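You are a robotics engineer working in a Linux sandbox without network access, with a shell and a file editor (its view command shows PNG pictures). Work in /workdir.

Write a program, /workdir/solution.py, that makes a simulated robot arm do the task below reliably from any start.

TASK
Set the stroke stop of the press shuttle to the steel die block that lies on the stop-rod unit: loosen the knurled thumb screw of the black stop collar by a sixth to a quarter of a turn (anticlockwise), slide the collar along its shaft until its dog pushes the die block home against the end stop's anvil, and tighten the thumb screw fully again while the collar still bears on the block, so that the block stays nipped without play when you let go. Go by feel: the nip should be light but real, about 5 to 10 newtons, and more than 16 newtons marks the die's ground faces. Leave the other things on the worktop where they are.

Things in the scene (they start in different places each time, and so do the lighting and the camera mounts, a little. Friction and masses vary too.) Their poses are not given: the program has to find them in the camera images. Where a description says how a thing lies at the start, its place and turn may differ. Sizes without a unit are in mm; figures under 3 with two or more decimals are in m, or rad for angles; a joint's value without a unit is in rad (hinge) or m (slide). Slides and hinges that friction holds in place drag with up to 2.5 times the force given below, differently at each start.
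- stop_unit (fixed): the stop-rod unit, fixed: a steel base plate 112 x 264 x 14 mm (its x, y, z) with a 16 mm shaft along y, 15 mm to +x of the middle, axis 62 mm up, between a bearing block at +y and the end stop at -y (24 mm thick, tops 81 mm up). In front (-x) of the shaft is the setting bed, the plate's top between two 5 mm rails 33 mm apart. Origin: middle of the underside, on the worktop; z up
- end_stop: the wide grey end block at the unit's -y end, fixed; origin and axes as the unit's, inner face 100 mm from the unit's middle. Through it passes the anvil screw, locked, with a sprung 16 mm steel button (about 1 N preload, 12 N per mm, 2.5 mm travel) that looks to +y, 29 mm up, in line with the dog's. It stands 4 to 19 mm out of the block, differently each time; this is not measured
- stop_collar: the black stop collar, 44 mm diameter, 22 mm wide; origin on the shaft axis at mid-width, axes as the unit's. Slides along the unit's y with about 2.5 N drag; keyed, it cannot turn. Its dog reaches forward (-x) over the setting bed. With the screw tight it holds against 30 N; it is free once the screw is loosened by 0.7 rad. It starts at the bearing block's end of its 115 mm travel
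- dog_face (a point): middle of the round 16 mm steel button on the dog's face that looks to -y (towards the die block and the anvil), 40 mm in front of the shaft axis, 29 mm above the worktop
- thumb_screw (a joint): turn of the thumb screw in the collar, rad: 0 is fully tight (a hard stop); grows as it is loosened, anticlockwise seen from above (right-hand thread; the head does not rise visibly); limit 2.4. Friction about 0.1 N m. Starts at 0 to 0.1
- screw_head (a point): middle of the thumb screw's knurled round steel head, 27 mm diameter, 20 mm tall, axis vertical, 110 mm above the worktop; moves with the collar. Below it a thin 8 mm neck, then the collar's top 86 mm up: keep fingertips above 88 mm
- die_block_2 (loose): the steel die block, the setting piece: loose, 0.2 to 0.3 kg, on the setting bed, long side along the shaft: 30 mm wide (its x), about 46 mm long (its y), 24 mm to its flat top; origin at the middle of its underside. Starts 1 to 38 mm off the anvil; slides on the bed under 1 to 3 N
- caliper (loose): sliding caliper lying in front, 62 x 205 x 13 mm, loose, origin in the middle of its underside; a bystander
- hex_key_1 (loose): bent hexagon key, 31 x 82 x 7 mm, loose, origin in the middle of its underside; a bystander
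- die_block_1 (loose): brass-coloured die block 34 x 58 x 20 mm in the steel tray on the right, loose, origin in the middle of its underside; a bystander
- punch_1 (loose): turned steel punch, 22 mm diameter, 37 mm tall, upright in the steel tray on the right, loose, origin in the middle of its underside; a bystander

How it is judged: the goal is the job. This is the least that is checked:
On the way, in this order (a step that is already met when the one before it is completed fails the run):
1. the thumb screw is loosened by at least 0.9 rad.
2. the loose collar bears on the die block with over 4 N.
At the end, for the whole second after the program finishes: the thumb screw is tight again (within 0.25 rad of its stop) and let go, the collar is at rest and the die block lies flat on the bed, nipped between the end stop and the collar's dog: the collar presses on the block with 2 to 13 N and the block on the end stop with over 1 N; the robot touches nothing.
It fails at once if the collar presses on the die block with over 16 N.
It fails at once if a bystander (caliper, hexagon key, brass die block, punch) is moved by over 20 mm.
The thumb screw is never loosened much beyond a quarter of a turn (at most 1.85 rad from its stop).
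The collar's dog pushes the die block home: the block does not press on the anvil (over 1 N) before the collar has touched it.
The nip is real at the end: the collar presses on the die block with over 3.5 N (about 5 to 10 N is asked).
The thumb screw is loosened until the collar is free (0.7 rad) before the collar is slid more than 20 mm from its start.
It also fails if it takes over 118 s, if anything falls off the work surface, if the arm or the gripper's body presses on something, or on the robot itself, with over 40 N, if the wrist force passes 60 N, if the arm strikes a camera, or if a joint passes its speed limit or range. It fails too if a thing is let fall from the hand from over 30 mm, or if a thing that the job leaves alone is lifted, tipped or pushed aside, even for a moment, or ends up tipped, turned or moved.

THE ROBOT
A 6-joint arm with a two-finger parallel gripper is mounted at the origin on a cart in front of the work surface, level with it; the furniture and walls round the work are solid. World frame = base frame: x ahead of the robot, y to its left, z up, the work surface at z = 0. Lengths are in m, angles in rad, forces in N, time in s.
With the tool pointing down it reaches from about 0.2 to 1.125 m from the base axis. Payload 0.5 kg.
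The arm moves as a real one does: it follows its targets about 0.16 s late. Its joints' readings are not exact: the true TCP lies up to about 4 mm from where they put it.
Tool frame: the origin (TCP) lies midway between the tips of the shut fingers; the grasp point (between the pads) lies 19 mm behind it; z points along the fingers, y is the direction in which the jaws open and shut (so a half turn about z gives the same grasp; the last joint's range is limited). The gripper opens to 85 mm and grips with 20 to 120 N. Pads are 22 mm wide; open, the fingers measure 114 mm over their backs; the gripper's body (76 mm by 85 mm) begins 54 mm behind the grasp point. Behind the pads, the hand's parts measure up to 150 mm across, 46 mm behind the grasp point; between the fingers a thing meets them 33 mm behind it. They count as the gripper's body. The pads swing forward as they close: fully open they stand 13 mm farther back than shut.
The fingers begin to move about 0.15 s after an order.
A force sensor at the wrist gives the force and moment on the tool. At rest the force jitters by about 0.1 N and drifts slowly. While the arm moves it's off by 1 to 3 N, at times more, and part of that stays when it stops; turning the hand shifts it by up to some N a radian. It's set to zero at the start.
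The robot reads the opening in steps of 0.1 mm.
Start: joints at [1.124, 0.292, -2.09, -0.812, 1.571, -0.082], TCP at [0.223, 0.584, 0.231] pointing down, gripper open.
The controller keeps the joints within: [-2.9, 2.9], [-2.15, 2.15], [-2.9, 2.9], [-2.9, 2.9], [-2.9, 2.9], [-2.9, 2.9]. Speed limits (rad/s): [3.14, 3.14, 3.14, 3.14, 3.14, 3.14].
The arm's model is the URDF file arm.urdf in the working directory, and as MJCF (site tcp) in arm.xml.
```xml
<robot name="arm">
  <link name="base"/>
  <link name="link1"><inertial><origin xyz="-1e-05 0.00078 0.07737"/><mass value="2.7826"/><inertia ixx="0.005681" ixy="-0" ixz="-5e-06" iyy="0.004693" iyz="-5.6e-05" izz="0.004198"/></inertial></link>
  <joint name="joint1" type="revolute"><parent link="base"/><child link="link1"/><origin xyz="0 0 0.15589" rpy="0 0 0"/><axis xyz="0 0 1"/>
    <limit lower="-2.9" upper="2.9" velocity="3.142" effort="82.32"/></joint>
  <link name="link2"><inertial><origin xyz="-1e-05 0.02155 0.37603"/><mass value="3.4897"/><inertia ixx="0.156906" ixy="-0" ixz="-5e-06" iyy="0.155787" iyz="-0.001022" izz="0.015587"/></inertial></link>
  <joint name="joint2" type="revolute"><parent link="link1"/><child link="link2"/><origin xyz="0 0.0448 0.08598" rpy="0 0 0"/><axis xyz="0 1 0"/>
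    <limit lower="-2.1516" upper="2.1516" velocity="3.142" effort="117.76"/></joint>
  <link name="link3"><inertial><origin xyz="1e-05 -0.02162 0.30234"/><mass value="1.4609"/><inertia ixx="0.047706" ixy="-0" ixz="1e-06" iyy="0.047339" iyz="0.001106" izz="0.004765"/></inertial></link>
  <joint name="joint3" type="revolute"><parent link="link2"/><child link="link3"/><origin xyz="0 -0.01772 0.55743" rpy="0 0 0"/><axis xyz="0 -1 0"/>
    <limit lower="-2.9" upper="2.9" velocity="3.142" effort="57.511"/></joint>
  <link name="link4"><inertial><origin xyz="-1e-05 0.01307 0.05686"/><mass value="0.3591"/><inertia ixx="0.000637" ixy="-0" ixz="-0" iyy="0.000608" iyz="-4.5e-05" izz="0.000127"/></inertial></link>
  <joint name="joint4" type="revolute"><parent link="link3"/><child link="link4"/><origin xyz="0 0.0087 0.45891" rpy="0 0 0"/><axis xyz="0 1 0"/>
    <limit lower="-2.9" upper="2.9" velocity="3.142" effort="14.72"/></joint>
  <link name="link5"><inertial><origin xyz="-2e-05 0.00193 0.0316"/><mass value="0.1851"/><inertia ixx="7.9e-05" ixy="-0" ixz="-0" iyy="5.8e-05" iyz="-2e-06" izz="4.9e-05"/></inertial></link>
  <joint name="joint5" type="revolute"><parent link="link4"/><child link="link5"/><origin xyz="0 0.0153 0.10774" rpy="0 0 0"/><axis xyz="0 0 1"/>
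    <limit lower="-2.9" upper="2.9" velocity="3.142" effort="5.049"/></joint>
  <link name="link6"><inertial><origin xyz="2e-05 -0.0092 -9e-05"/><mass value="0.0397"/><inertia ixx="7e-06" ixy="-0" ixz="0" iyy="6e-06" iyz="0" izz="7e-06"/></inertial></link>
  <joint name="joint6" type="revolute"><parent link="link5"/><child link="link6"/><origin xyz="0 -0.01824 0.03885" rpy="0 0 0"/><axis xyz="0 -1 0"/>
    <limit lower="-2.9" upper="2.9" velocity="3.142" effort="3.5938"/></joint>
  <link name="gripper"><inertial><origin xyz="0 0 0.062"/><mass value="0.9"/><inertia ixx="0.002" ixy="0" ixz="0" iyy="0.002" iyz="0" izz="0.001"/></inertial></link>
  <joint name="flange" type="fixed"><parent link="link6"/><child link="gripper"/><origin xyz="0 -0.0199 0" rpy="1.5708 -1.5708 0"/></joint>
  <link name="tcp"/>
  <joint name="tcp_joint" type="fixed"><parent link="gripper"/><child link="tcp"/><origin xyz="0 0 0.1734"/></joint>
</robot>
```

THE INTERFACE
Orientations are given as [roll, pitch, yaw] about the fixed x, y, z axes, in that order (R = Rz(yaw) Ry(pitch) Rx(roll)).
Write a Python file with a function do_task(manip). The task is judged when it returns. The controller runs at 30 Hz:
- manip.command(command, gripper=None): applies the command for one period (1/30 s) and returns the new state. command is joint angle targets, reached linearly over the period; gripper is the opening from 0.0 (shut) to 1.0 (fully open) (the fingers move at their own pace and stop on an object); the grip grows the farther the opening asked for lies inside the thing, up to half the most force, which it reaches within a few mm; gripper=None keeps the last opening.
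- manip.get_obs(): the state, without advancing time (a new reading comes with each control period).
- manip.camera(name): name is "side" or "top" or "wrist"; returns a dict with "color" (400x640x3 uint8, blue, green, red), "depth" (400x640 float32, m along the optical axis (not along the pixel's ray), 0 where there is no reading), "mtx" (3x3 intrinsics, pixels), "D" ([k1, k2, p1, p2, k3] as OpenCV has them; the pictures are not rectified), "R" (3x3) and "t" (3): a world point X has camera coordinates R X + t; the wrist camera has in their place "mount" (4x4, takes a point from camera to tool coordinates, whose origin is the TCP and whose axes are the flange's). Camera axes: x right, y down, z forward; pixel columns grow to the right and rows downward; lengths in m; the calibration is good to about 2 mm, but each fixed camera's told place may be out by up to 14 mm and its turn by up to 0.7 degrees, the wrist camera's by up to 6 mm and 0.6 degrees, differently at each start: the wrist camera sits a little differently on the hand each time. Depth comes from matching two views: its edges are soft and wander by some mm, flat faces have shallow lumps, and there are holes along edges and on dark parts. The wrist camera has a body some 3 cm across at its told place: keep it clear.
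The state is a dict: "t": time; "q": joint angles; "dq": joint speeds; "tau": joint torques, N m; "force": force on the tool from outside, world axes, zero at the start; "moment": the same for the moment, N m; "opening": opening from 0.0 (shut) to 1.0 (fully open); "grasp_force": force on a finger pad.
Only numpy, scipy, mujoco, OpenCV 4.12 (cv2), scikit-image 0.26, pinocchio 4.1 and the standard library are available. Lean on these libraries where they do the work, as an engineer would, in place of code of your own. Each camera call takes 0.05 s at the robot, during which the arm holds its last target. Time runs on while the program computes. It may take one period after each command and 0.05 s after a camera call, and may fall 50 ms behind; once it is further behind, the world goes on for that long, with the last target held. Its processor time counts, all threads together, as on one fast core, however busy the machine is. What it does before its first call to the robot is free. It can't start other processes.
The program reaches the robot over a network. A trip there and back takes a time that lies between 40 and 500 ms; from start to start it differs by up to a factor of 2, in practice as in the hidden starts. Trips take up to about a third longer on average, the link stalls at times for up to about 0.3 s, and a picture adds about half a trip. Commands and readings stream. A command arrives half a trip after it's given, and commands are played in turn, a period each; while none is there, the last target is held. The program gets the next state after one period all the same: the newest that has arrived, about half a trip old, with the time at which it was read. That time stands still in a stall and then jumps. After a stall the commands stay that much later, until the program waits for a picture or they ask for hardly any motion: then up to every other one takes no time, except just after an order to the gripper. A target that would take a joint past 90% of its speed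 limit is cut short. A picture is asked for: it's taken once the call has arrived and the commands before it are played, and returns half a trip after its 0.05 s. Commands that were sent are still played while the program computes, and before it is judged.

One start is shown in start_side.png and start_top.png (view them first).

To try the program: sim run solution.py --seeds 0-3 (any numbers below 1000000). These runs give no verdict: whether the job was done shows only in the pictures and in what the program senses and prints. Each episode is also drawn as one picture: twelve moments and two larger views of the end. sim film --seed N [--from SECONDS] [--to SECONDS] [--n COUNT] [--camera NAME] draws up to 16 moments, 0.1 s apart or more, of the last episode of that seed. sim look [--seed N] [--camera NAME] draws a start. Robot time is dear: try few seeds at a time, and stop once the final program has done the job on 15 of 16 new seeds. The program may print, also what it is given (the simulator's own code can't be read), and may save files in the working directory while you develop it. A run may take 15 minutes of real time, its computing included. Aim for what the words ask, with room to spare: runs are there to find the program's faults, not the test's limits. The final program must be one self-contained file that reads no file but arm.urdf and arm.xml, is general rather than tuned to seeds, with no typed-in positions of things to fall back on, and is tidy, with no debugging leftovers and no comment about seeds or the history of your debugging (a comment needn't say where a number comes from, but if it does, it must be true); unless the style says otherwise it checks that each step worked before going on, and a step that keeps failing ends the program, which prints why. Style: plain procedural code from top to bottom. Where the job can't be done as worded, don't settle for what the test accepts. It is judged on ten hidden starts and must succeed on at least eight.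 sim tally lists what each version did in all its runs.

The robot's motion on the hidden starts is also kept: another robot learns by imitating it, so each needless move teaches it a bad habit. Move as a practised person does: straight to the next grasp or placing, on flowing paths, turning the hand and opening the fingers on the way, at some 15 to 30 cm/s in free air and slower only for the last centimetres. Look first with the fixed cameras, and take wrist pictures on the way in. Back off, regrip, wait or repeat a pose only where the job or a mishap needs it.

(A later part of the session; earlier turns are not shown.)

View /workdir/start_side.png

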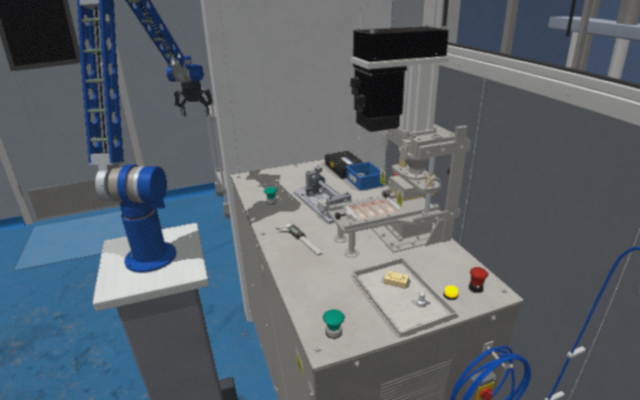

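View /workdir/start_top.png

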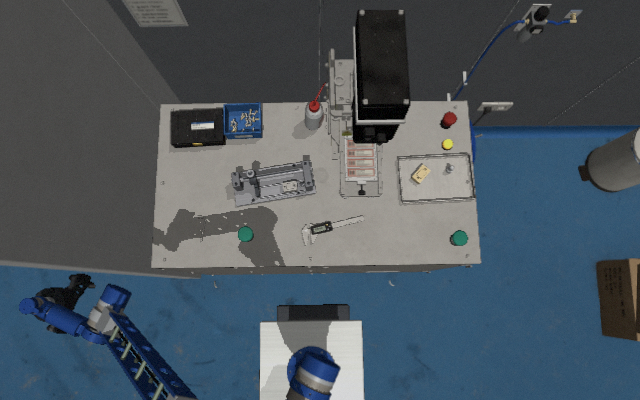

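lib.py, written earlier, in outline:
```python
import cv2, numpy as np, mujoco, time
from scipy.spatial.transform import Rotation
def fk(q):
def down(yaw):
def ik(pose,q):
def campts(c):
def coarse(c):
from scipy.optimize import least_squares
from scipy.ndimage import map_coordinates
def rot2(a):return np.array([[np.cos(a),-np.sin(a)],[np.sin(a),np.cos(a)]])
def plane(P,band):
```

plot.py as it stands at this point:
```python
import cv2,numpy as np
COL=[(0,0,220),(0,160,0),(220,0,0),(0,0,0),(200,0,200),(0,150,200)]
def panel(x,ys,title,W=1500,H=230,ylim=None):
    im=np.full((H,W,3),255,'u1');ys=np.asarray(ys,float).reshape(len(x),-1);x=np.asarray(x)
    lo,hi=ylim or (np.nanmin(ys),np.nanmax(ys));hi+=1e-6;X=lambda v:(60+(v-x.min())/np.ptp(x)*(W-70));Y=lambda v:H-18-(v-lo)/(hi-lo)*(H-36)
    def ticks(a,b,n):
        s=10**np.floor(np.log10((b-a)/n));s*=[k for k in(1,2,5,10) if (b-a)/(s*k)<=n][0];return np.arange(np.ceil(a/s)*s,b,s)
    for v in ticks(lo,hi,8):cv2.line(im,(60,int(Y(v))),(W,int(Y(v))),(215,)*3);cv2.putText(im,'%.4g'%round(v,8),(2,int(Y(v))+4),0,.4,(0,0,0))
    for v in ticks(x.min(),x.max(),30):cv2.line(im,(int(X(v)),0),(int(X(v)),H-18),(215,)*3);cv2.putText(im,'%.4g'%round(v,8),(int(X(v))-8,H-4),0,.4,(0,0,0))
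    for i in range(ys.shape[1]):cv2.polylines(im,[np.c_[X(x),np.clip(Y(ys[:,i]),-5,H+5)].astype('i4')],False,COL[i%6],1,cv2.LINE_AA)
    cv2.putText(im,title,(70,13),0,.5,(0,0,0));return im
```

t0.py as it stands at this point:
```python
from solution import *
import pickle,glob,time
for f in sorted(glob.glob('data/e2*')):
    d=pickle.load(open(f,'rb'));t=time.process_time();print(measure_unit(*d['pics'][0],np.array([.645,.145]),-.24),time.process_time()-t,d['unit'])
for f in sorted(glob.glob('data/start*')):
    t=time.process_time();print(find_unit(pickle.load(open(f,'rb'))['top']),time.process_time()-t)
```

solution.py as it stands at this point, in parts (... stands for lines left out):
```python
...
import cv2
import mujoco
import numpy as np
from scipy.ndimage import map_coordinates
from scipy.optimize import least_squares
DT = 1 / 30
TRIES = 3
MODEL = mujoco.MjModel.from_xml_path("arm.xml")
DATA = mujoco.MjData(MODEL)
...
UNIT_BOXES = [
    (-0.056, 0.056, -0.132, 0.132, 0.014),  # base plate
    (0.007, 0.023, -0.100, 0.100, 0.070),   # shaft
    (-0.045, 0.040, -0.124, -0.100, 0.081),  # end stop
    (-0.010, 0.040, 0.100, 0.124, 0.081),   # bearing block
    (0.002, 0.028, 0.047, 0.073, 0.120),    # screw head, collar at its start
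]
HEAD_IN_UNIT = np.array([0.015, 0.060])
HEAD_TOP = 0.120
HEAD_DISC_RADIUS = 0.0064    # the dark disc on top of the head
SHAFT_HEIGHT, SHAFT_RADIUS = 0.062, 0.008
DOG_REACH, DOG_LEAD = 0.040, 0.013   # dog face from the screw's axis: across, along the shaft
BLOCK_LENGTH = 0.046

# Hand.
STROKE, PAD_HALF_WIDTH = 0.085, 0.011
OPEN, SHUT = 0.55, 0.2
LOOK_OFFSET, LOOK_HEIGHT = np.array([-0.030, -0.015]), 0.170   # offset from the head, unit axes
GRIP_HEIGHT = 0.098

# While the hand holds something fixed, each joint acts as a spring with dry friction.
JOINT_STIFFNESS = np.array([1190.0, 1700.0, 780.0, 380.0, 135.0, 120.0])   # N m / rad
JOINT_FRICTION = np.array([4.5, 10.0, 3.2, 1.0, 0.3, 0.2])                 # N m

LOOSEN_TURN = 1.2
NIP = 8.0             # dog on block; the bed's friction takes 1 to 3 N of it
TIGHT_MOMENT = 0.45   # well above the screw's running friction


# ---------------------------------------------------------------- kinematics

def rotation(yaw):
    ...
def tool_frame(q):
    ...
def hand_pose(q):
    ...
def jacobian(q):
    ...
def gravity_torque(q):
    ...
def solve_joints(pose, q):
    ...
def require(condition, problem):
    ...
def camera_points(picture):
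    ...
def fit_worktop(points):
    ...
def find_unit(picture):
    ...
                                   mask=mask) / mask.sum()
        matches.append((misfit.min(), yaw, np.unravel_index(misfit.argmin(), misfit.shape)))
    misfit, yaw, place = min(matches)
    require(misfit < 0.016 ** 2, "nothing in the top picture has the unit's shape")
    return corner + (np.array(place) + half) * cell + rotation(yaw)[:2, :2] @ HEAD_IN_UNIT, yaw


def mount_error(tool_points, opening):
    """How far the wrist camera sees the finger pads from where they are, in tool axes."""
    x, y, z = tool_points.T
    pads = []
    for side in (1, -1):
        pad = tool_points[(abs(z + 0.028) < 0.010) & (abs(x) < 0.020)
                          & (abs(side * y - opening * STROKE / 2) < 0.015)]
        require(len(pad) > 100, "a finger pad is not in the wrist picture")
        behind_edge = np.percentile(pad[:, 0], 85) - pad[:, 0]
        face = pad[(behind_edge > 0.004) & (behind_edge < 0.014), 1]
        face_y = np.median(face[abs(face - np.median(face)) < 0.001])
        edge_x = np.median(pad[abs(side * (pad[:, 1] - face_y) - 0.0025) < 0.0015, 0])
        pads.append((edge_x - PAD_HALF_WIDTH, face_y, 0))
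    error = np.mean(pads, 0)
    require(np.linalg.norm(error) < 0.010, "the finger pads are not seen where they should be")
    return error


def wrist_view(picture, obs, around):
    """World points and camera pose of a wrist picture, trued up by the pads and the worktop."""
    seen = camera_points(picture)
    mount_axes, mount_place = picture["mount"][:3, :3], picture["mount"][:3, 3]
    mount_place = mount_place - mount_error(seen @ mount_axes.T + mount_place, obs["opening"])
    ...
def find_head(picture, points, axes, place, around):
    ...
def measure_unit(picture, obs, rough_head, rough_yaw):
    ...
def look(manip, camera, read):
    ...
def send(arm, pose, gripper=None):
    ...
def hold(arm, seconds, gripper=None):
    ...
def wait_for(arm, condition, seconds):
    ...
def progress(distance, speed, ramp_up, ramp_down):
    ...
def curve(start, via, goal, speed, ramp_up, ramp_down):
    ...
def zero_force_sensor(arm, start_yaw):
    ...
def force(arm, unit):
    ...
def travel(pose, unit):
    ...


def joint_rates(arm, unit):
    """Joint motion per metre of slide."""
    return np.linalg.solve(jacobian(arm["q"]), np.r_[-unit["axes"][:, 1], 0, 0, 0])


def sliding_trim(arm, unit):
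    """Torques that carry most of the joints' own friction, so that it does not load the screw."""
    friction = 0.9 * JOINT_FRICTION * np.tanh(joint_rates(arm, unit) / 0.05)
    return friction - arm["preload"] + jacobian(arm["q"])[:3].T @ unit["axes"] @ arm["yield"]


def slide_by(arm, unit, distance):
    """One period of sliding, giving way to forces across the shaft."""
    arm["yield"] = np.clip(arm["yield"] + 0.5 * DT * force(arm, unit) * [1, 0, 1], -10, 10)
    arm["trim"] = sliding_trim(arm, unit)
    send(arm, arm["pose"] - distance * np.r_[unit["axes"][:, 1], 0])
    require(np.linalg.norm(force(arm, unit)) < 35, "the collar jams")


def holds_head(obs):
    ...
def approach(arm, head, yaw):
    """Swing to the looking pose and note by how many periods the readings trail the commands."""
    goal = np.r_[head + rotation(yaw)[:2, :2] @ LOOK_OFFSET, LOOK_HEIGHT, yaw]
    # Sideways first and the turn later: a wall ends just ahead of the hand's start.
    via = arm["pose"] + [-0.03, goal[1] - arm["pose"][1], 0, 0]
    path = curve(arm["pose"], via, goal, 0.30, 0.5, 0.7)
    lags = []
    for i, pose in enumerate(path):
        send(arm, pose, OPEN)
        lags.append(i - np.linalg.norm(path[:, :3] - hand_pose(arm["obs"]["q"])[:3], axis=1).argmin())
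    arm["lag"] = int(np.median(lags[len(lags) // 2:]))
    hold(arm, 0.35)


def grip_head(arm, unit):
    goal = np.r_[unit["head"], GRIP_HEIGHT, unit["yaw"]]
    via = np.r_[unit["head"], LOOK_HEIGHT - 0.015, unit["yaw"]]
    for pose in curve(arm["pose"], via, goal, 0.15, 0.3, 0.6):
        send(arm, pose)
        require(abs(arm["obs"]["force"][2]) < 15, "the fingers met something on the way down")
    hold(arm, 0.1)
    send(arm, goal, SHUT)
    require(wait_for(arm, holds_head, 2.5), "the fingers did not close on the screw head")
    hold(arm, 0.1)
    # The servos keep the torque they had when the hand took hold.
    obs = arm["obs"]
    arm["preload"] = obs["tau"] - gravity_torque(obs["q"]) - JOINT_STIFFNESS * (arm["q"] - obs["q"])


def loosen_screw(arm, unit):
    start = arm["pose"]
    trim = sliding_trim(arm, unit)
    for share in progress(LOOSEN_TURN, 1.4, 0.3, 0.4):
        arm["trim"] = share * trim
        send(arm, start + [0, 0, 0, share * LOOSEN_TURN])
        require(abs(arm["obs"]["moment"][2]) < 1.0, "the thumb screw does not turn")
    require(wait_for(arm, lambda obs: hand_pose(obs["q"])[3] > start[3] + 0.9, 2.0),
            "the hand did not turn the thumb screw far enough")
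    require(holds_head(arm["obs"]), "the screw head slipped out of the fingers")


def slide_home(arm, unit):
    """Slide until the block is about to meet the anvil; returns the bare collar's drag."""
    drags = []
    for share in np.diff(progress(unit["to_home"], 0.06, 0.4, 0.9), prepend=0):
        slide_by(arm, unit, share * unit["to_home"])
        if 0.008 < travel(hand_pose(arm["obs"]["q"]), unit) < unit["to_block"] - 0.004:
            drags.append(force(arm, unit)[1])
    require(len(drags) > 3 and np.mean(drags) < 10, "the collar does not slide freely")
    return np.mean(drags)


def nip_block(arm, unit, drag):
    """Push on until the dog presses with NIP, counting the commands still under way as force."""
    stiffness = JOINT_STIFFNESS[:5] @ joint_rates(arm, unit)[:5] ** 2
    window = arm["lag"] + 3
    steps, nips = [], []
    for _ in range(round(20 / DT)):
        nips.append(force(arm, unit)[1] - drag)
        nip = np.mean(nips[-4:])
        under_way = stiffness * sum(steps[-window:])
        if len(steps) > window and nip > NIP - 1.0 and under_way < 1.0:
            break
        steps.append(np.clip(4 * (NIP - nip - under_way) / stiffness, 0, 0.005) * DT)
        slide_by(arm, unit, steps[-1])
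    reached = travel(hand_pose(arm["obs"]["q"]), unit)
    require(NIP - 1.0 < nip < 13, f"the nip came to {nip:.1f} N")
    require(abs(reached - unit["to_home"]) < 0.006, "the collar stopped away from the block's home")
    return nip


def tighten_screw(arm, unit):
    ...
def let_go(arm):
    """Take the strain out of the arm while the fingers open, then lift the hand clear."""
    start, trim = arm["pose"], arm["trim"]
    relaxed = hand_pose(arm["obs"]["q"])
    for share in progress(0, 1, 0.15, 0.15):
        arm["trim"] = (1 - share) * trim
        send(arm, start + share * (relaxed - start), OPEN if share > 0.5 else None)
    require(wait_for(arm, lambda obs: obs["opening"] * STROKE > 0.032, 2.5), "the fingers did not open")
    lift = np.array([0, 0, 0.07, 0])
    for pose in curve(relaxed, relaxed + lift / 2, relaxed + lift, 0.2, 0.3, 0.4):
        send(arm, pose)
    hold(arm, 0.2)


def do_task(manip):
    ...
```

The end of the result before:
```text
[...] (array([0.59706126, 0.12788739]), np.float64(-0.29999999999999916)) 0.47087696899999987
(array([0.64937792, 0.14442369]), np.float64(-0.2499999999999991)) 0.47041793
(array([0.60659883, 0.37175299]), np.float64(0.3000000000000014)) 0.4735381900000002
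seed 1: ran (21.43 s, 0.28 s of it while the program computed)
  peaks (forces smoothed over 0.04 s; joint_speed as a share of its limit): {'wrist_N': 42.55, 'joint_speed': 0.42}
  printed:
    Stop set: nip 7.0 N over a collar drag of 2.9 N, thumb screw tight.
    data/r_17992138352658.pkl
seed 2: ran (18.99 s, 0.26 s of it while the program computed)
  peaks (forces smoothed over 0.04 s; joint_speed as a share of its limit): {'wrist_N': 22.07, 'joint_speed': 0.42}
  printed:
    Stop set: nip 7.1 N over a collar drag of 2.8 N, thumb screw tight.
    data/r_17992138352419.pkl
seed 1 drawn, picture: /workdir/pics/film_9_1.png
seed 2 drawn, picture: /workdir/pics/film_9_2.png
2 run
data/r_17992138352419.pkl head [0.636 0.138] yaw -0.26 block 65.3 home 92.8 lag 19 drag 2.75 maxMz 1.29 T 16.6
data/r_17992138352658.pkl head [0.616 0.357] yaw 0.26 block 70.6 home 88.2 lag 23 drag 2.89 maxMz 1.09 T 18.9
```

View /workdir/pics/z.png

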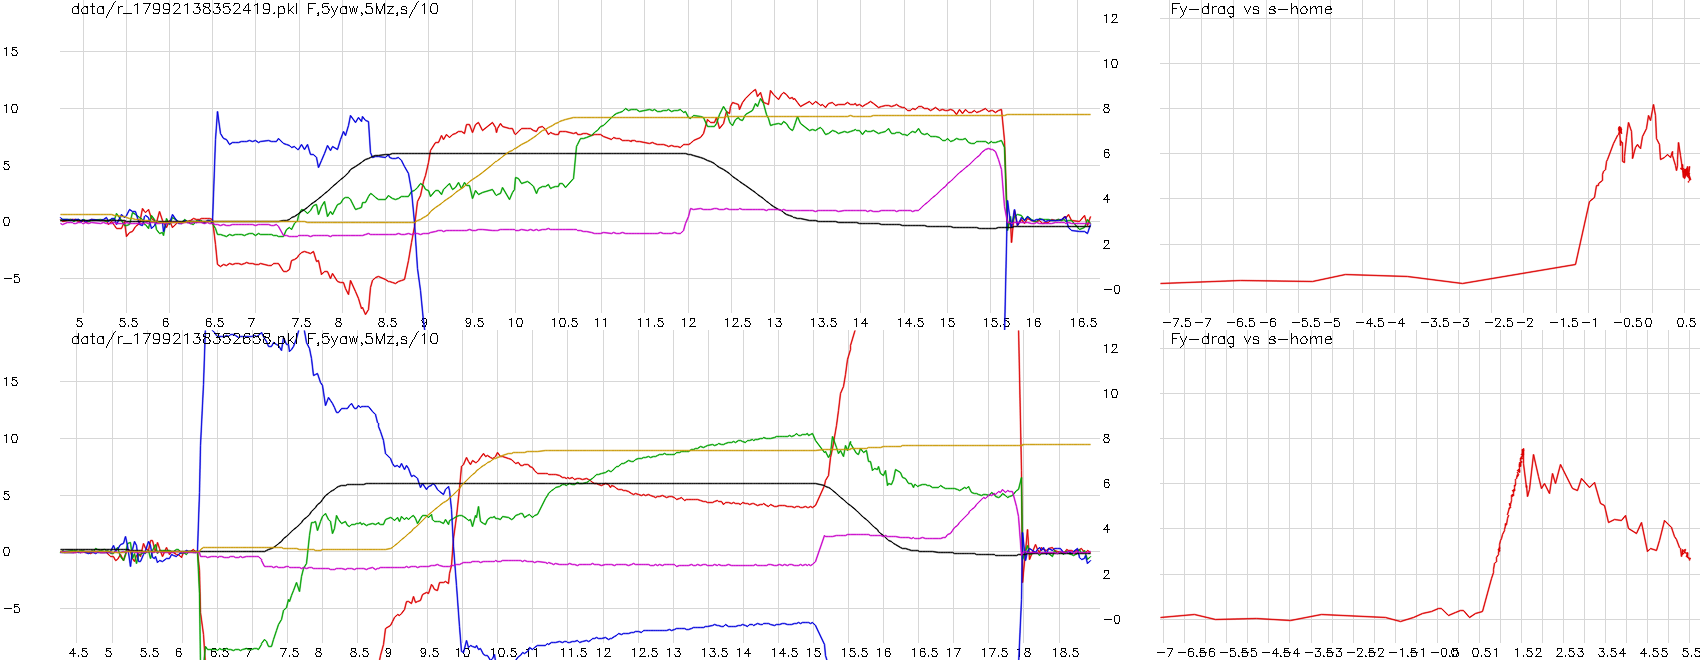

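```bash
cd /workdir; cat > t1.py <<'E'
from solution import *
import lib,solution
from plot import *
import pickle,glob,sys
fs=sorted(glob.glob('data/r_*'))[-int(sys.argv[1]):];o=[];ims=[]
for f in fs:
    d=pickle.load(open(f,'rb'));m=d['marks'];arm=d['arm'];u=m['measure_unit'][2];L=d['log'];t=np.array([l[2]['t'] for l in L])
    _,w,ob=d['pics'][1];h,a=m['find_unit'][2];print(u,ob['dq'],hand_pose(ob['q']),L[m['measure_unit'][0]-1][0],arm['preload'],arm['yield'])
    print(mount_error(camera_points(w)@w['mount'][:3,:3].T+w['mount'][:3,3],ob['opening']),lib.fine(w,ob,h-lib.rot2(a)@[.015,.06],a,.011)[:3])
    ims.append(np.hstack([w['color'],d['pics'][-1][1]['color']]))
    F=np.array([force(dict(arm,obs=l[2]),u) for l in L]);Q=np.array([l[2]['q'] for l in L]);T=np.array([l[2]['tau']-gravity_torque(l[2]['q']) for l in L]);R=np.array([T[i]+jacobian(Q[i])[:3].T@u['axes']@F[i] for i in range(len(L))])
    P=np.array([(hand_pose(q)[:3]-np.r_[u['head'],GRIP_HEIGHT])@u['axes'] for q in Q])*1e3
    o+=[panel(t,F,'F'),panel(t,R[:,:4],'friction'),panel(t,P,'pos',ylim=(-4,4))]
cv2.imwrite('pics/z.png',np.vstack(o));cv2.imwrite('pics/z2.png',np.vstack(ims))
E
python3 t1.py 2
```

View /workdir/pics/z.png

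View /workdir/pics/z2.png

```text
{'head': array([0.63593853, 0.13834273]), 'yaw': np.float64(-0.2645069861535037), 'axes': array([[ 0.96522151,  0.26143343,  0.        ],
       [-0.26143343,  0.96522151,  0.        ],
       [ 0.        ,  0.        ,  1.        ]]), 'to_block': np.float64(0.06528424351083144), 'to_home': np.float64(0.09281218908130151)} [-7.07861432e-04  3.59844881e-03  2.44678058e-03  3.18688752e-03
  7.30810063e-04  6.97771437e-05] [ 0.61642819  0.1373385   0.17000476 -0.24976151] [ 0.61659949  0.13731212  0.17       -0.25      ] [-4.3191134   9.32133026 -3.10466391 -1.03061321 -0.02103555  0.21778081] [  7.23896012   0.         -10.        ]
[-3.78404270e-03  3.99033513e-05  0.00000000e+00] (array([0.63610576, 0.13829815, 0.12022817]), np.float64(-0.26506765104150104), {'pads': array([  7.06,  23.54,   7.37, -23.46]), 'tilt': array([-0.0053, -0.001 ]), 'dz': np.float64(-2.2), 'sc': np.float64(0.64), 'shaft': array([-0.3, 15.1, 62. ]), 'block': array([ -78.9,  -98.4, -122.8]), 'end': array([-160.9, -180.8])})
{'head': array([0.61648766, 0.3571756 ]), 'yaw': np.float64(0.2582319015301226), 'axes': array([[ 0.96684301, -0.25537148,  0.        ],
       [ 0.25537148,  0.96684301,  0.        ],
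       [ 0.        ,  0.        ,  1.        ]]), 'to_block': np.float64(0.07056929613139239), 'to_home': np.float64(0.08822042360903029)} [-1.48475493e-03  2.22050296e-03  1.44038759e-03  4.13282542e-03
 -9.84459562e-04  5.97334916e-08] [0.58221808 0.34862227 0.17000021 0.30022453] [0.58237154 0.34855734 0.17       0.3       ] [-4.778226    8.6973943  -1.05969125 -1.02612779  0.46430912  0.20508288] [ 5.69829366  0.         -7.72798429]
[-0.00356123 -0.00023291  0.        ] (array([0.61658186, 0.35723672, 0.11987748]), np.float64(0.25864583507724476), {'pads': array([  5.48,  27.64,   9.38, -28.05]), 'tilt': array([-0.0075,  0.0037]), 'dz': np.float64(1.0), 'sc': np.float64(0.67), 'shaft': array([-0.2, 41.4, 61.7]), 'block': array([ -84.4, -103.5, -128.9]), 'end': array([-160.2, -179.6])})
```

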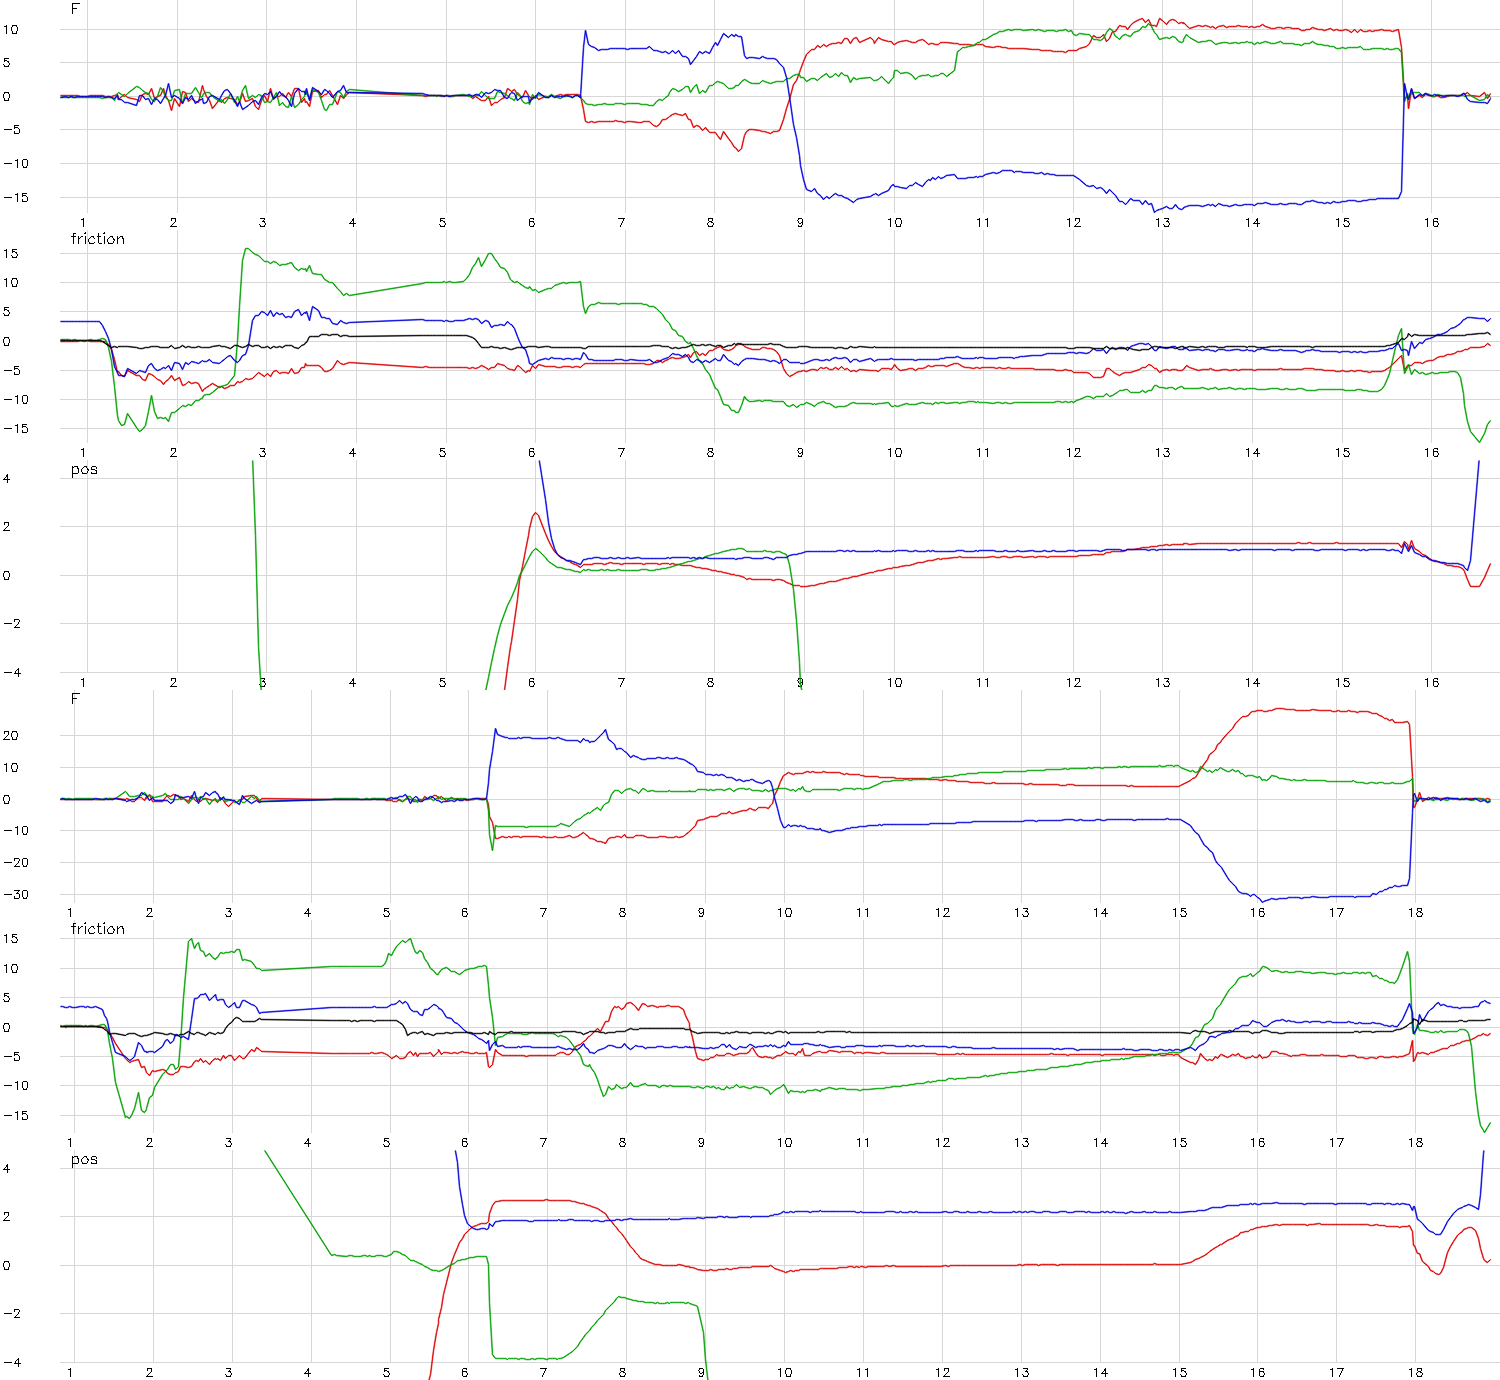

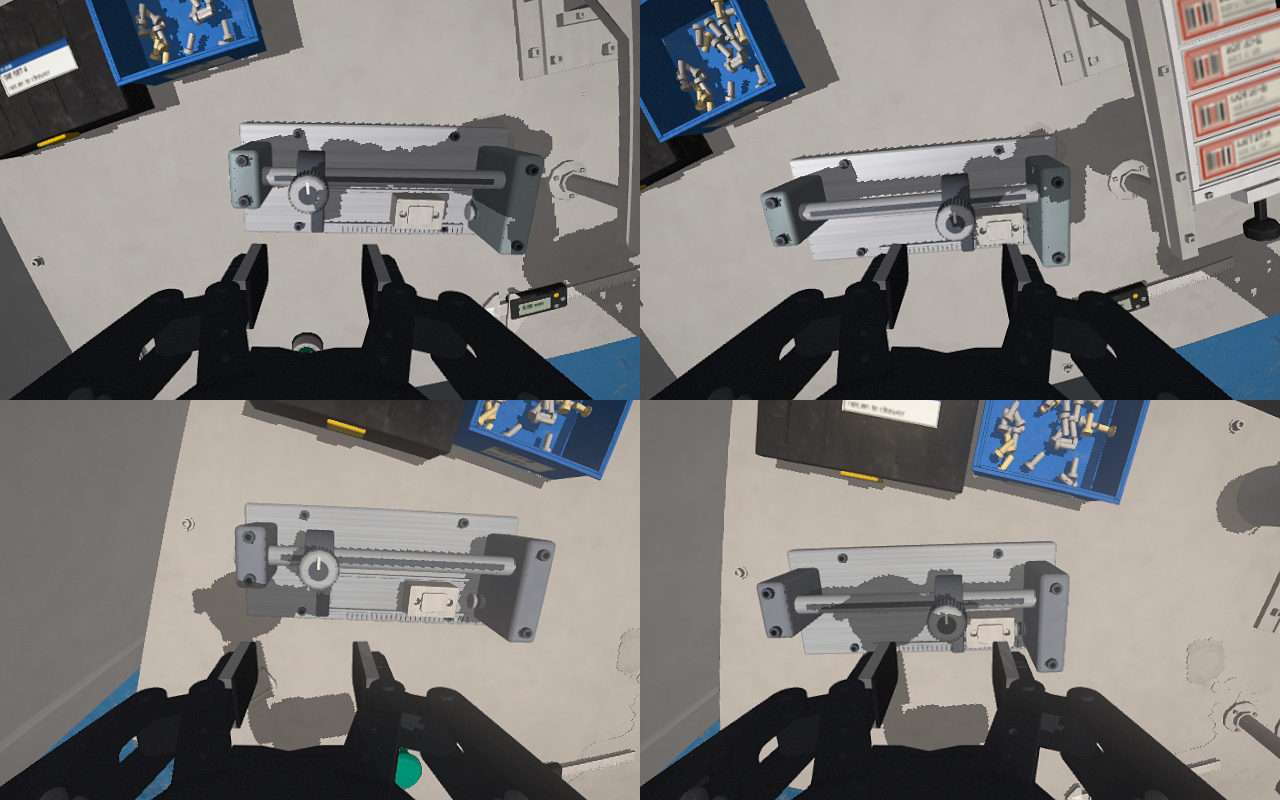

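```bash
cd /workdir; cat > t2.py <<'E'
from solution import *
from plot import *
import pickle,glob,sys
fs=sorted(glob.glob('data/r_*'))[-int(sys.argv[1]):];o=[];ims=[]
for f in fs:
    d=pickle.load(open(f,'rb'));m=d['marks'];arm=d['arm'];u=m['measure_unit'][2];L=d['log'];t=np.array([l[2]['t'] for l in L]);n=arm['lag']
    F=np.array([force(dict(arm,obs=l[2]),u) for l in L]);Q=np.array([l[2]['q'] for l in L]);QC=np.array([l[1] for l in L]);T=np.array([l[2]['tau']-gravity_torque(l[2]['q']) for l in L])
    E=np.roll(QC,n-1,0)-Q;I=T-JOINT_STIFFNESS*E;k=t>6
    o+=[panel(t[k],np.c_[F,np.linalg.norm(F,axis=1)][k],'F',ylim=(-15,15),H=300),panel(t[k],I[k,:4],'I',ylim=(-15,15),H=300),panel(t[k],E[k,:4]*1e3,'e',ylim=(-15,15),H=300)]
cv2.imwrite('pics/z.png',np.vstack(o))
E
python3 t2.py 2
```

View /workdir/pics/z.png

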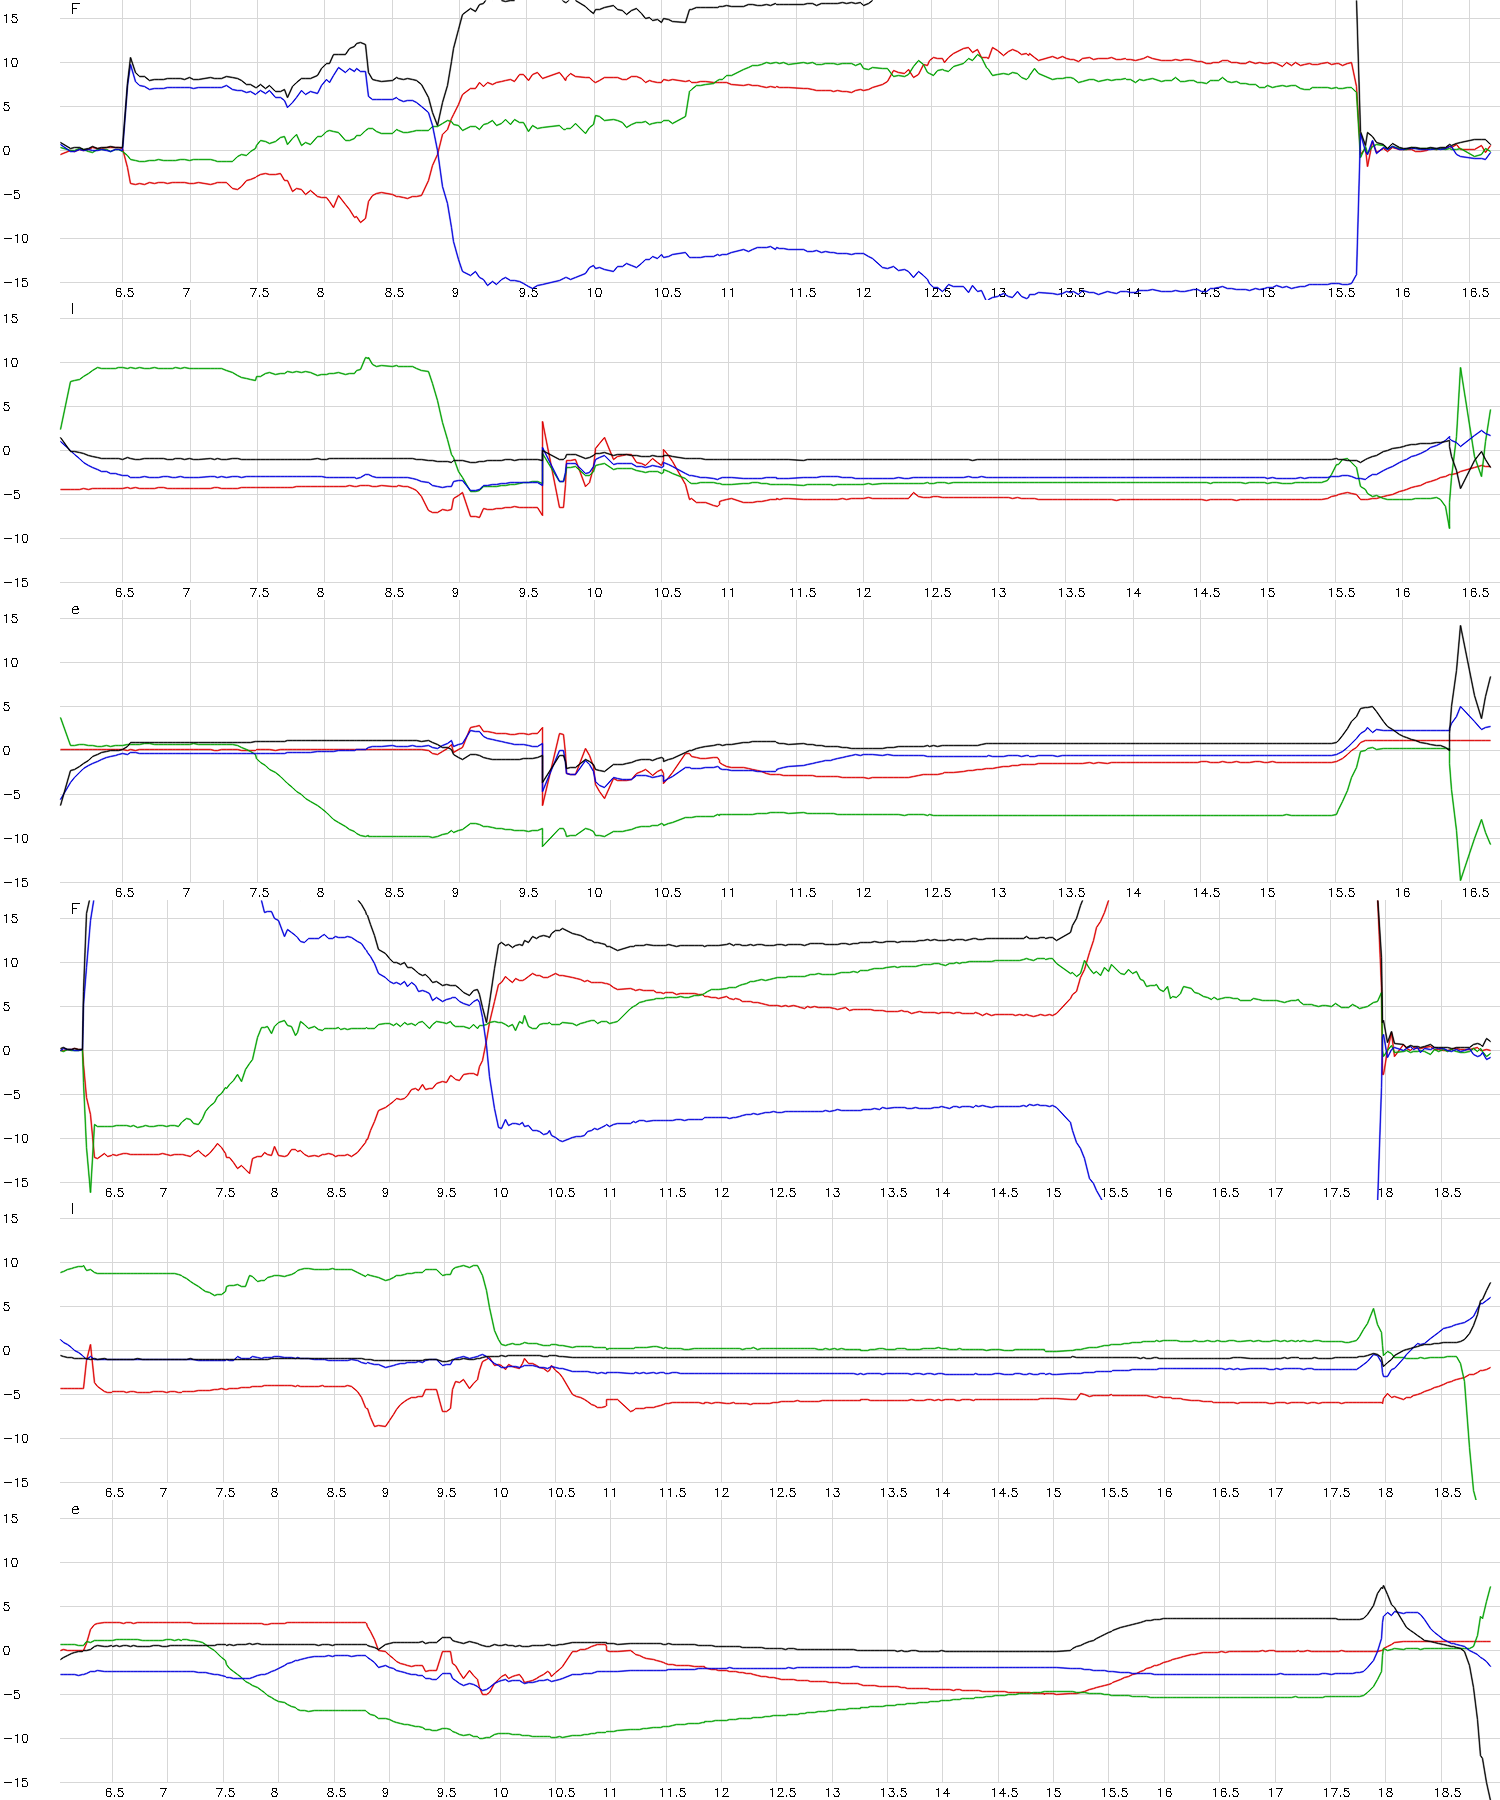

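```bash
cd /workdir; python3 - <<'E'
s=open('solution.py').read()
def rep(a,b):
    global s
    assert s.count(a)==1,a
    s=s.replace(a,b)
def repf(name,new):
    global s
    i=s.index('def '+name+'(');j=s.index('\n\n\n',i);s=s[:i]+new.strip('\n')+s[j:]
repf('mount_error','''
def mount_error(tool_points, opening):
    """How far the wrist camera sees the finger pads from where they are, in tool axes."""
    x, y, _ = tool_points[(abs(tool_points[:, 2] + 0.028) < 0.010) & (abs(tool_points[:, 0]) < 0.020)].T
    # The pads' faces are the pair of dense sheets of points that lie the opening apart.
    half = opening * STROKE / 2
    shifts = np.arange(-0.009, 0.009, 0.0002)
    counts = [(abs(y - side * half - shifts[:, None]) < 0.0005).sum(1) for side in (1, -1)]
    shift = shifts[np.argmax(counts[0] * counts[1])]
    pads = []
    for side in (1, -1):
        outward = side * (y - shift) - half
        face, edge = abs(outward) < 0.0006, abs(outward - 0.0025) < 0.0015
        require(min(face.sum(), edge.sum()) > 30, "a finger pad is not in the wrist picture")
        pads.append([np.median(x[edge]) - PAD_EDGE, np.median(y[face]) - side * half, 0])
    require(np.ptp(pads, axis=0).max() < 0.002, "the finger pads are not seen side by side")
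    return np.mean(pads, 0)
''')
rep("STROKE, PAD_HALF_WIDTH = 0.085, 0.011\n","STROKE = 0.085\nPAD_EDGE = 0.0105     # from a pad's middle to its edge, as the wrist camera's depth shows it\n")
rep("LOOK_OFFSET, LOOK_HEIGHT = np.array([-0.030, -0.015]), 0.170   # offset from the head, unit axes","LOOK_SHORT, LOOK_HEIGHT = 0.035, 0.170   # the looking pose: short of the head, and above it")
rep("# While the hand holds something fixed, each joint acts as a spring with dry friction.\n","# Under a load of over about 5 N the servos stop integrating, and each joint acts as a spring\n# with dry friction. The hand leans on the screw a little, so that this holds throughout.\nLEAN = np.array([0.0, 0.0, 10.0])\n")
rep('''NIP = 8.0             # dog on block; the bed's friction takes 1 to 3 N of it''','''NIP_LEAST, NIP_AIM, NIP_MOST = 7.0, 9.0, 13.0   # dog on block''')
rep('''friction - arm["preload"] + jacobian(arm["q"])[:3].T @ unit["axes"] @ arm["yield"]''','''friction - arm["preload"] + pressing_trim(arm, unit, LEAN - arm["yield"])''')
rep('''def sliding_trim(''','''def pressing_trim(arm, unit, reaction):
    """Torques with which the hand meets a given reaction, in the unit's axes."""
    return -jacobian(arm["q"])[:3].T @ unit["axes"] @ reaction


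def sliding_trim(''')
rep("force(arm, unit) * [1, 0, 1]","(force(arm, unit) - LEAN) * [1, 0, 1]")
rep("head + rotation(yaw)[:2, :2] @ LOOK_OFFSET, LOOK","head * (1 - LOOK_SHORT / np.linalg.norm(head)), LOOK")
rep('''    via = np.r_[unit["head"], LOOK_HEIGHT - 0.015, unit["yaw"]]
''','''    # Coming in on a slant, away from the base, no joint reverses late and sticks off its target.
    via = np.r_[unit["head"] * (1 - 0.015 / np.linalg.norm(unit["head"])), GRIP_HEIGHT + 0.050, unit["yaw"]]
''')
rep('''    hold(arm, 0.1)
    send(arm, goal, SHUT)''','''    hold(arm, 0.2)
    send(arm, goal, SHUT)''')
rep('''    trim = sliding_trim(arm, unit)
    for share in progress(LOOSEN_TURN, 1.4, 0.3, 0.4):
        arm["trim"] = share * trim
''','''    lean, slide = pressing_trim(arm, unit, LEAN), sliding_trim(arm, unit)
    for share in progress(LOOSEN_TURN, 1.4, 0.3, 0.4):
        arm["trim"] = min(1, 10 * share) * lean + max(0, 1.5 * share - 0.5) * (slide - lean)
''')
rep('''    for share in np.diff(progress(unit["to_home"], 0.06, 0.4, 0.9), prepend=0):
        slide_by(arm, unit, share * unit["to_home"])''','''    distance = unit["to_home"] - 0.001
    for share in np.diff(progress(distance, 0.06, 0.4, 0.9), prepend=0):
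        slide_by(arm, unit, share * distance)''')
rep("presses with NIP, counting","nips the block, counting")
rep("nip > NIP - 1.0 and under_way < 1.0","nip > NIP_LEAST and under_way < 1.5")
rep("(NIP - nip - under_way)","(NIP_AIM - nip - under_way)")
rep("NIP - 1.0 < nip < 13","NIP_LEAST < nip < NIP_MOST")
open('solution.py','w').write(s)
s=open('show.py').read()
rep("    a=panel(","""    if 'loosen_screw' in m:
        i0=m['grip_head'][1]+5;i1=np.argmax(yaw>1.17);z=(P[:,:2]-u['head'])@u['axes'][:2,:2]@[1e3,1e3j];ee=(z[i1]-z[i0])/(1-np.exp(1j*(yaw[i1]-yaw[i0])))
        print('    tcp at grip',z[i0].round(2),'z %.1f'%(P[i0,2]*1e3),'ecc',ee.round(2),'Fgrip',F[i0].round(1),'dF',(F[i1]-F[i0]).round(1))
    a=panel(""")
open('show.py','w').write(s)
E
cat > t0.py <<'E'
from solution import *
import pickle,glob,time
for f in sorted(glob.glob('data/e1*')+glob.glob('data/r_*')+glob.glob('data/start*')):
    d=pickle.load(open(f,'rb'))
    for p in d.get('pics') or [(d['wrist'],d['o'])]:
        if p[0]=='top':continue
        w,ob=p[-2:]
        try:print(f,(mount_error(camera_points(w)@w['mount'][:3,:3].T+w['mount'][:3,3],ob['opening'])*1e3).round(2))
        except RuntimeError as e:print(f,e)
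E
python3 t0.py
```

```text
data/e1_1799213263405.pkl [-3.28  0.04  0.  ]
data/e1_1799213263405.pkl [-3.31  0.06  0.  ]
data/e1_1799213263405.pkl [-3.31  0.11  0.  ]
data/e1_1799213263405.pkl [-3.29  0.05  0.  ]
data/e1_1799213263405.pkl [-3.27  0.1   0.  ]
data/e1_1799213263979.pkl [-1.16 -4.69  0.  ]
data/e1_1799213263979.pkl [-1.03 -4.72  0.  ]
data/e1_1799213263979.pkl [-1.11 -4.73  0.  ]
data/e1_1799213263979.pkl [-1.18 -4.65  0.  ]
data/e1_1799213263979.pkl [-1.07 -4.75  0.  ]
data/r_17992138352419.pkl [-3.29  0.05  0.  ]
data/r_17992138352419.pkl [-3.22  0.07  0.  ]
data/r_17992138352658.pkl [-1.12 -4.74  0.  ]
data/r_17992138352658.pkl [-1.09 -4.77  0.  ]
data/start_1799213093345.pkl [ 1.54 -0.42  0.  ]
data/start_1799213093568.pkl [-2.08  1.4   0.  ]
data/start_1799213093770.pkl [-3.26  0.03  0.  ]
data/start_1799213093916.pkl [-1.13 -4.72  0.  ]
```

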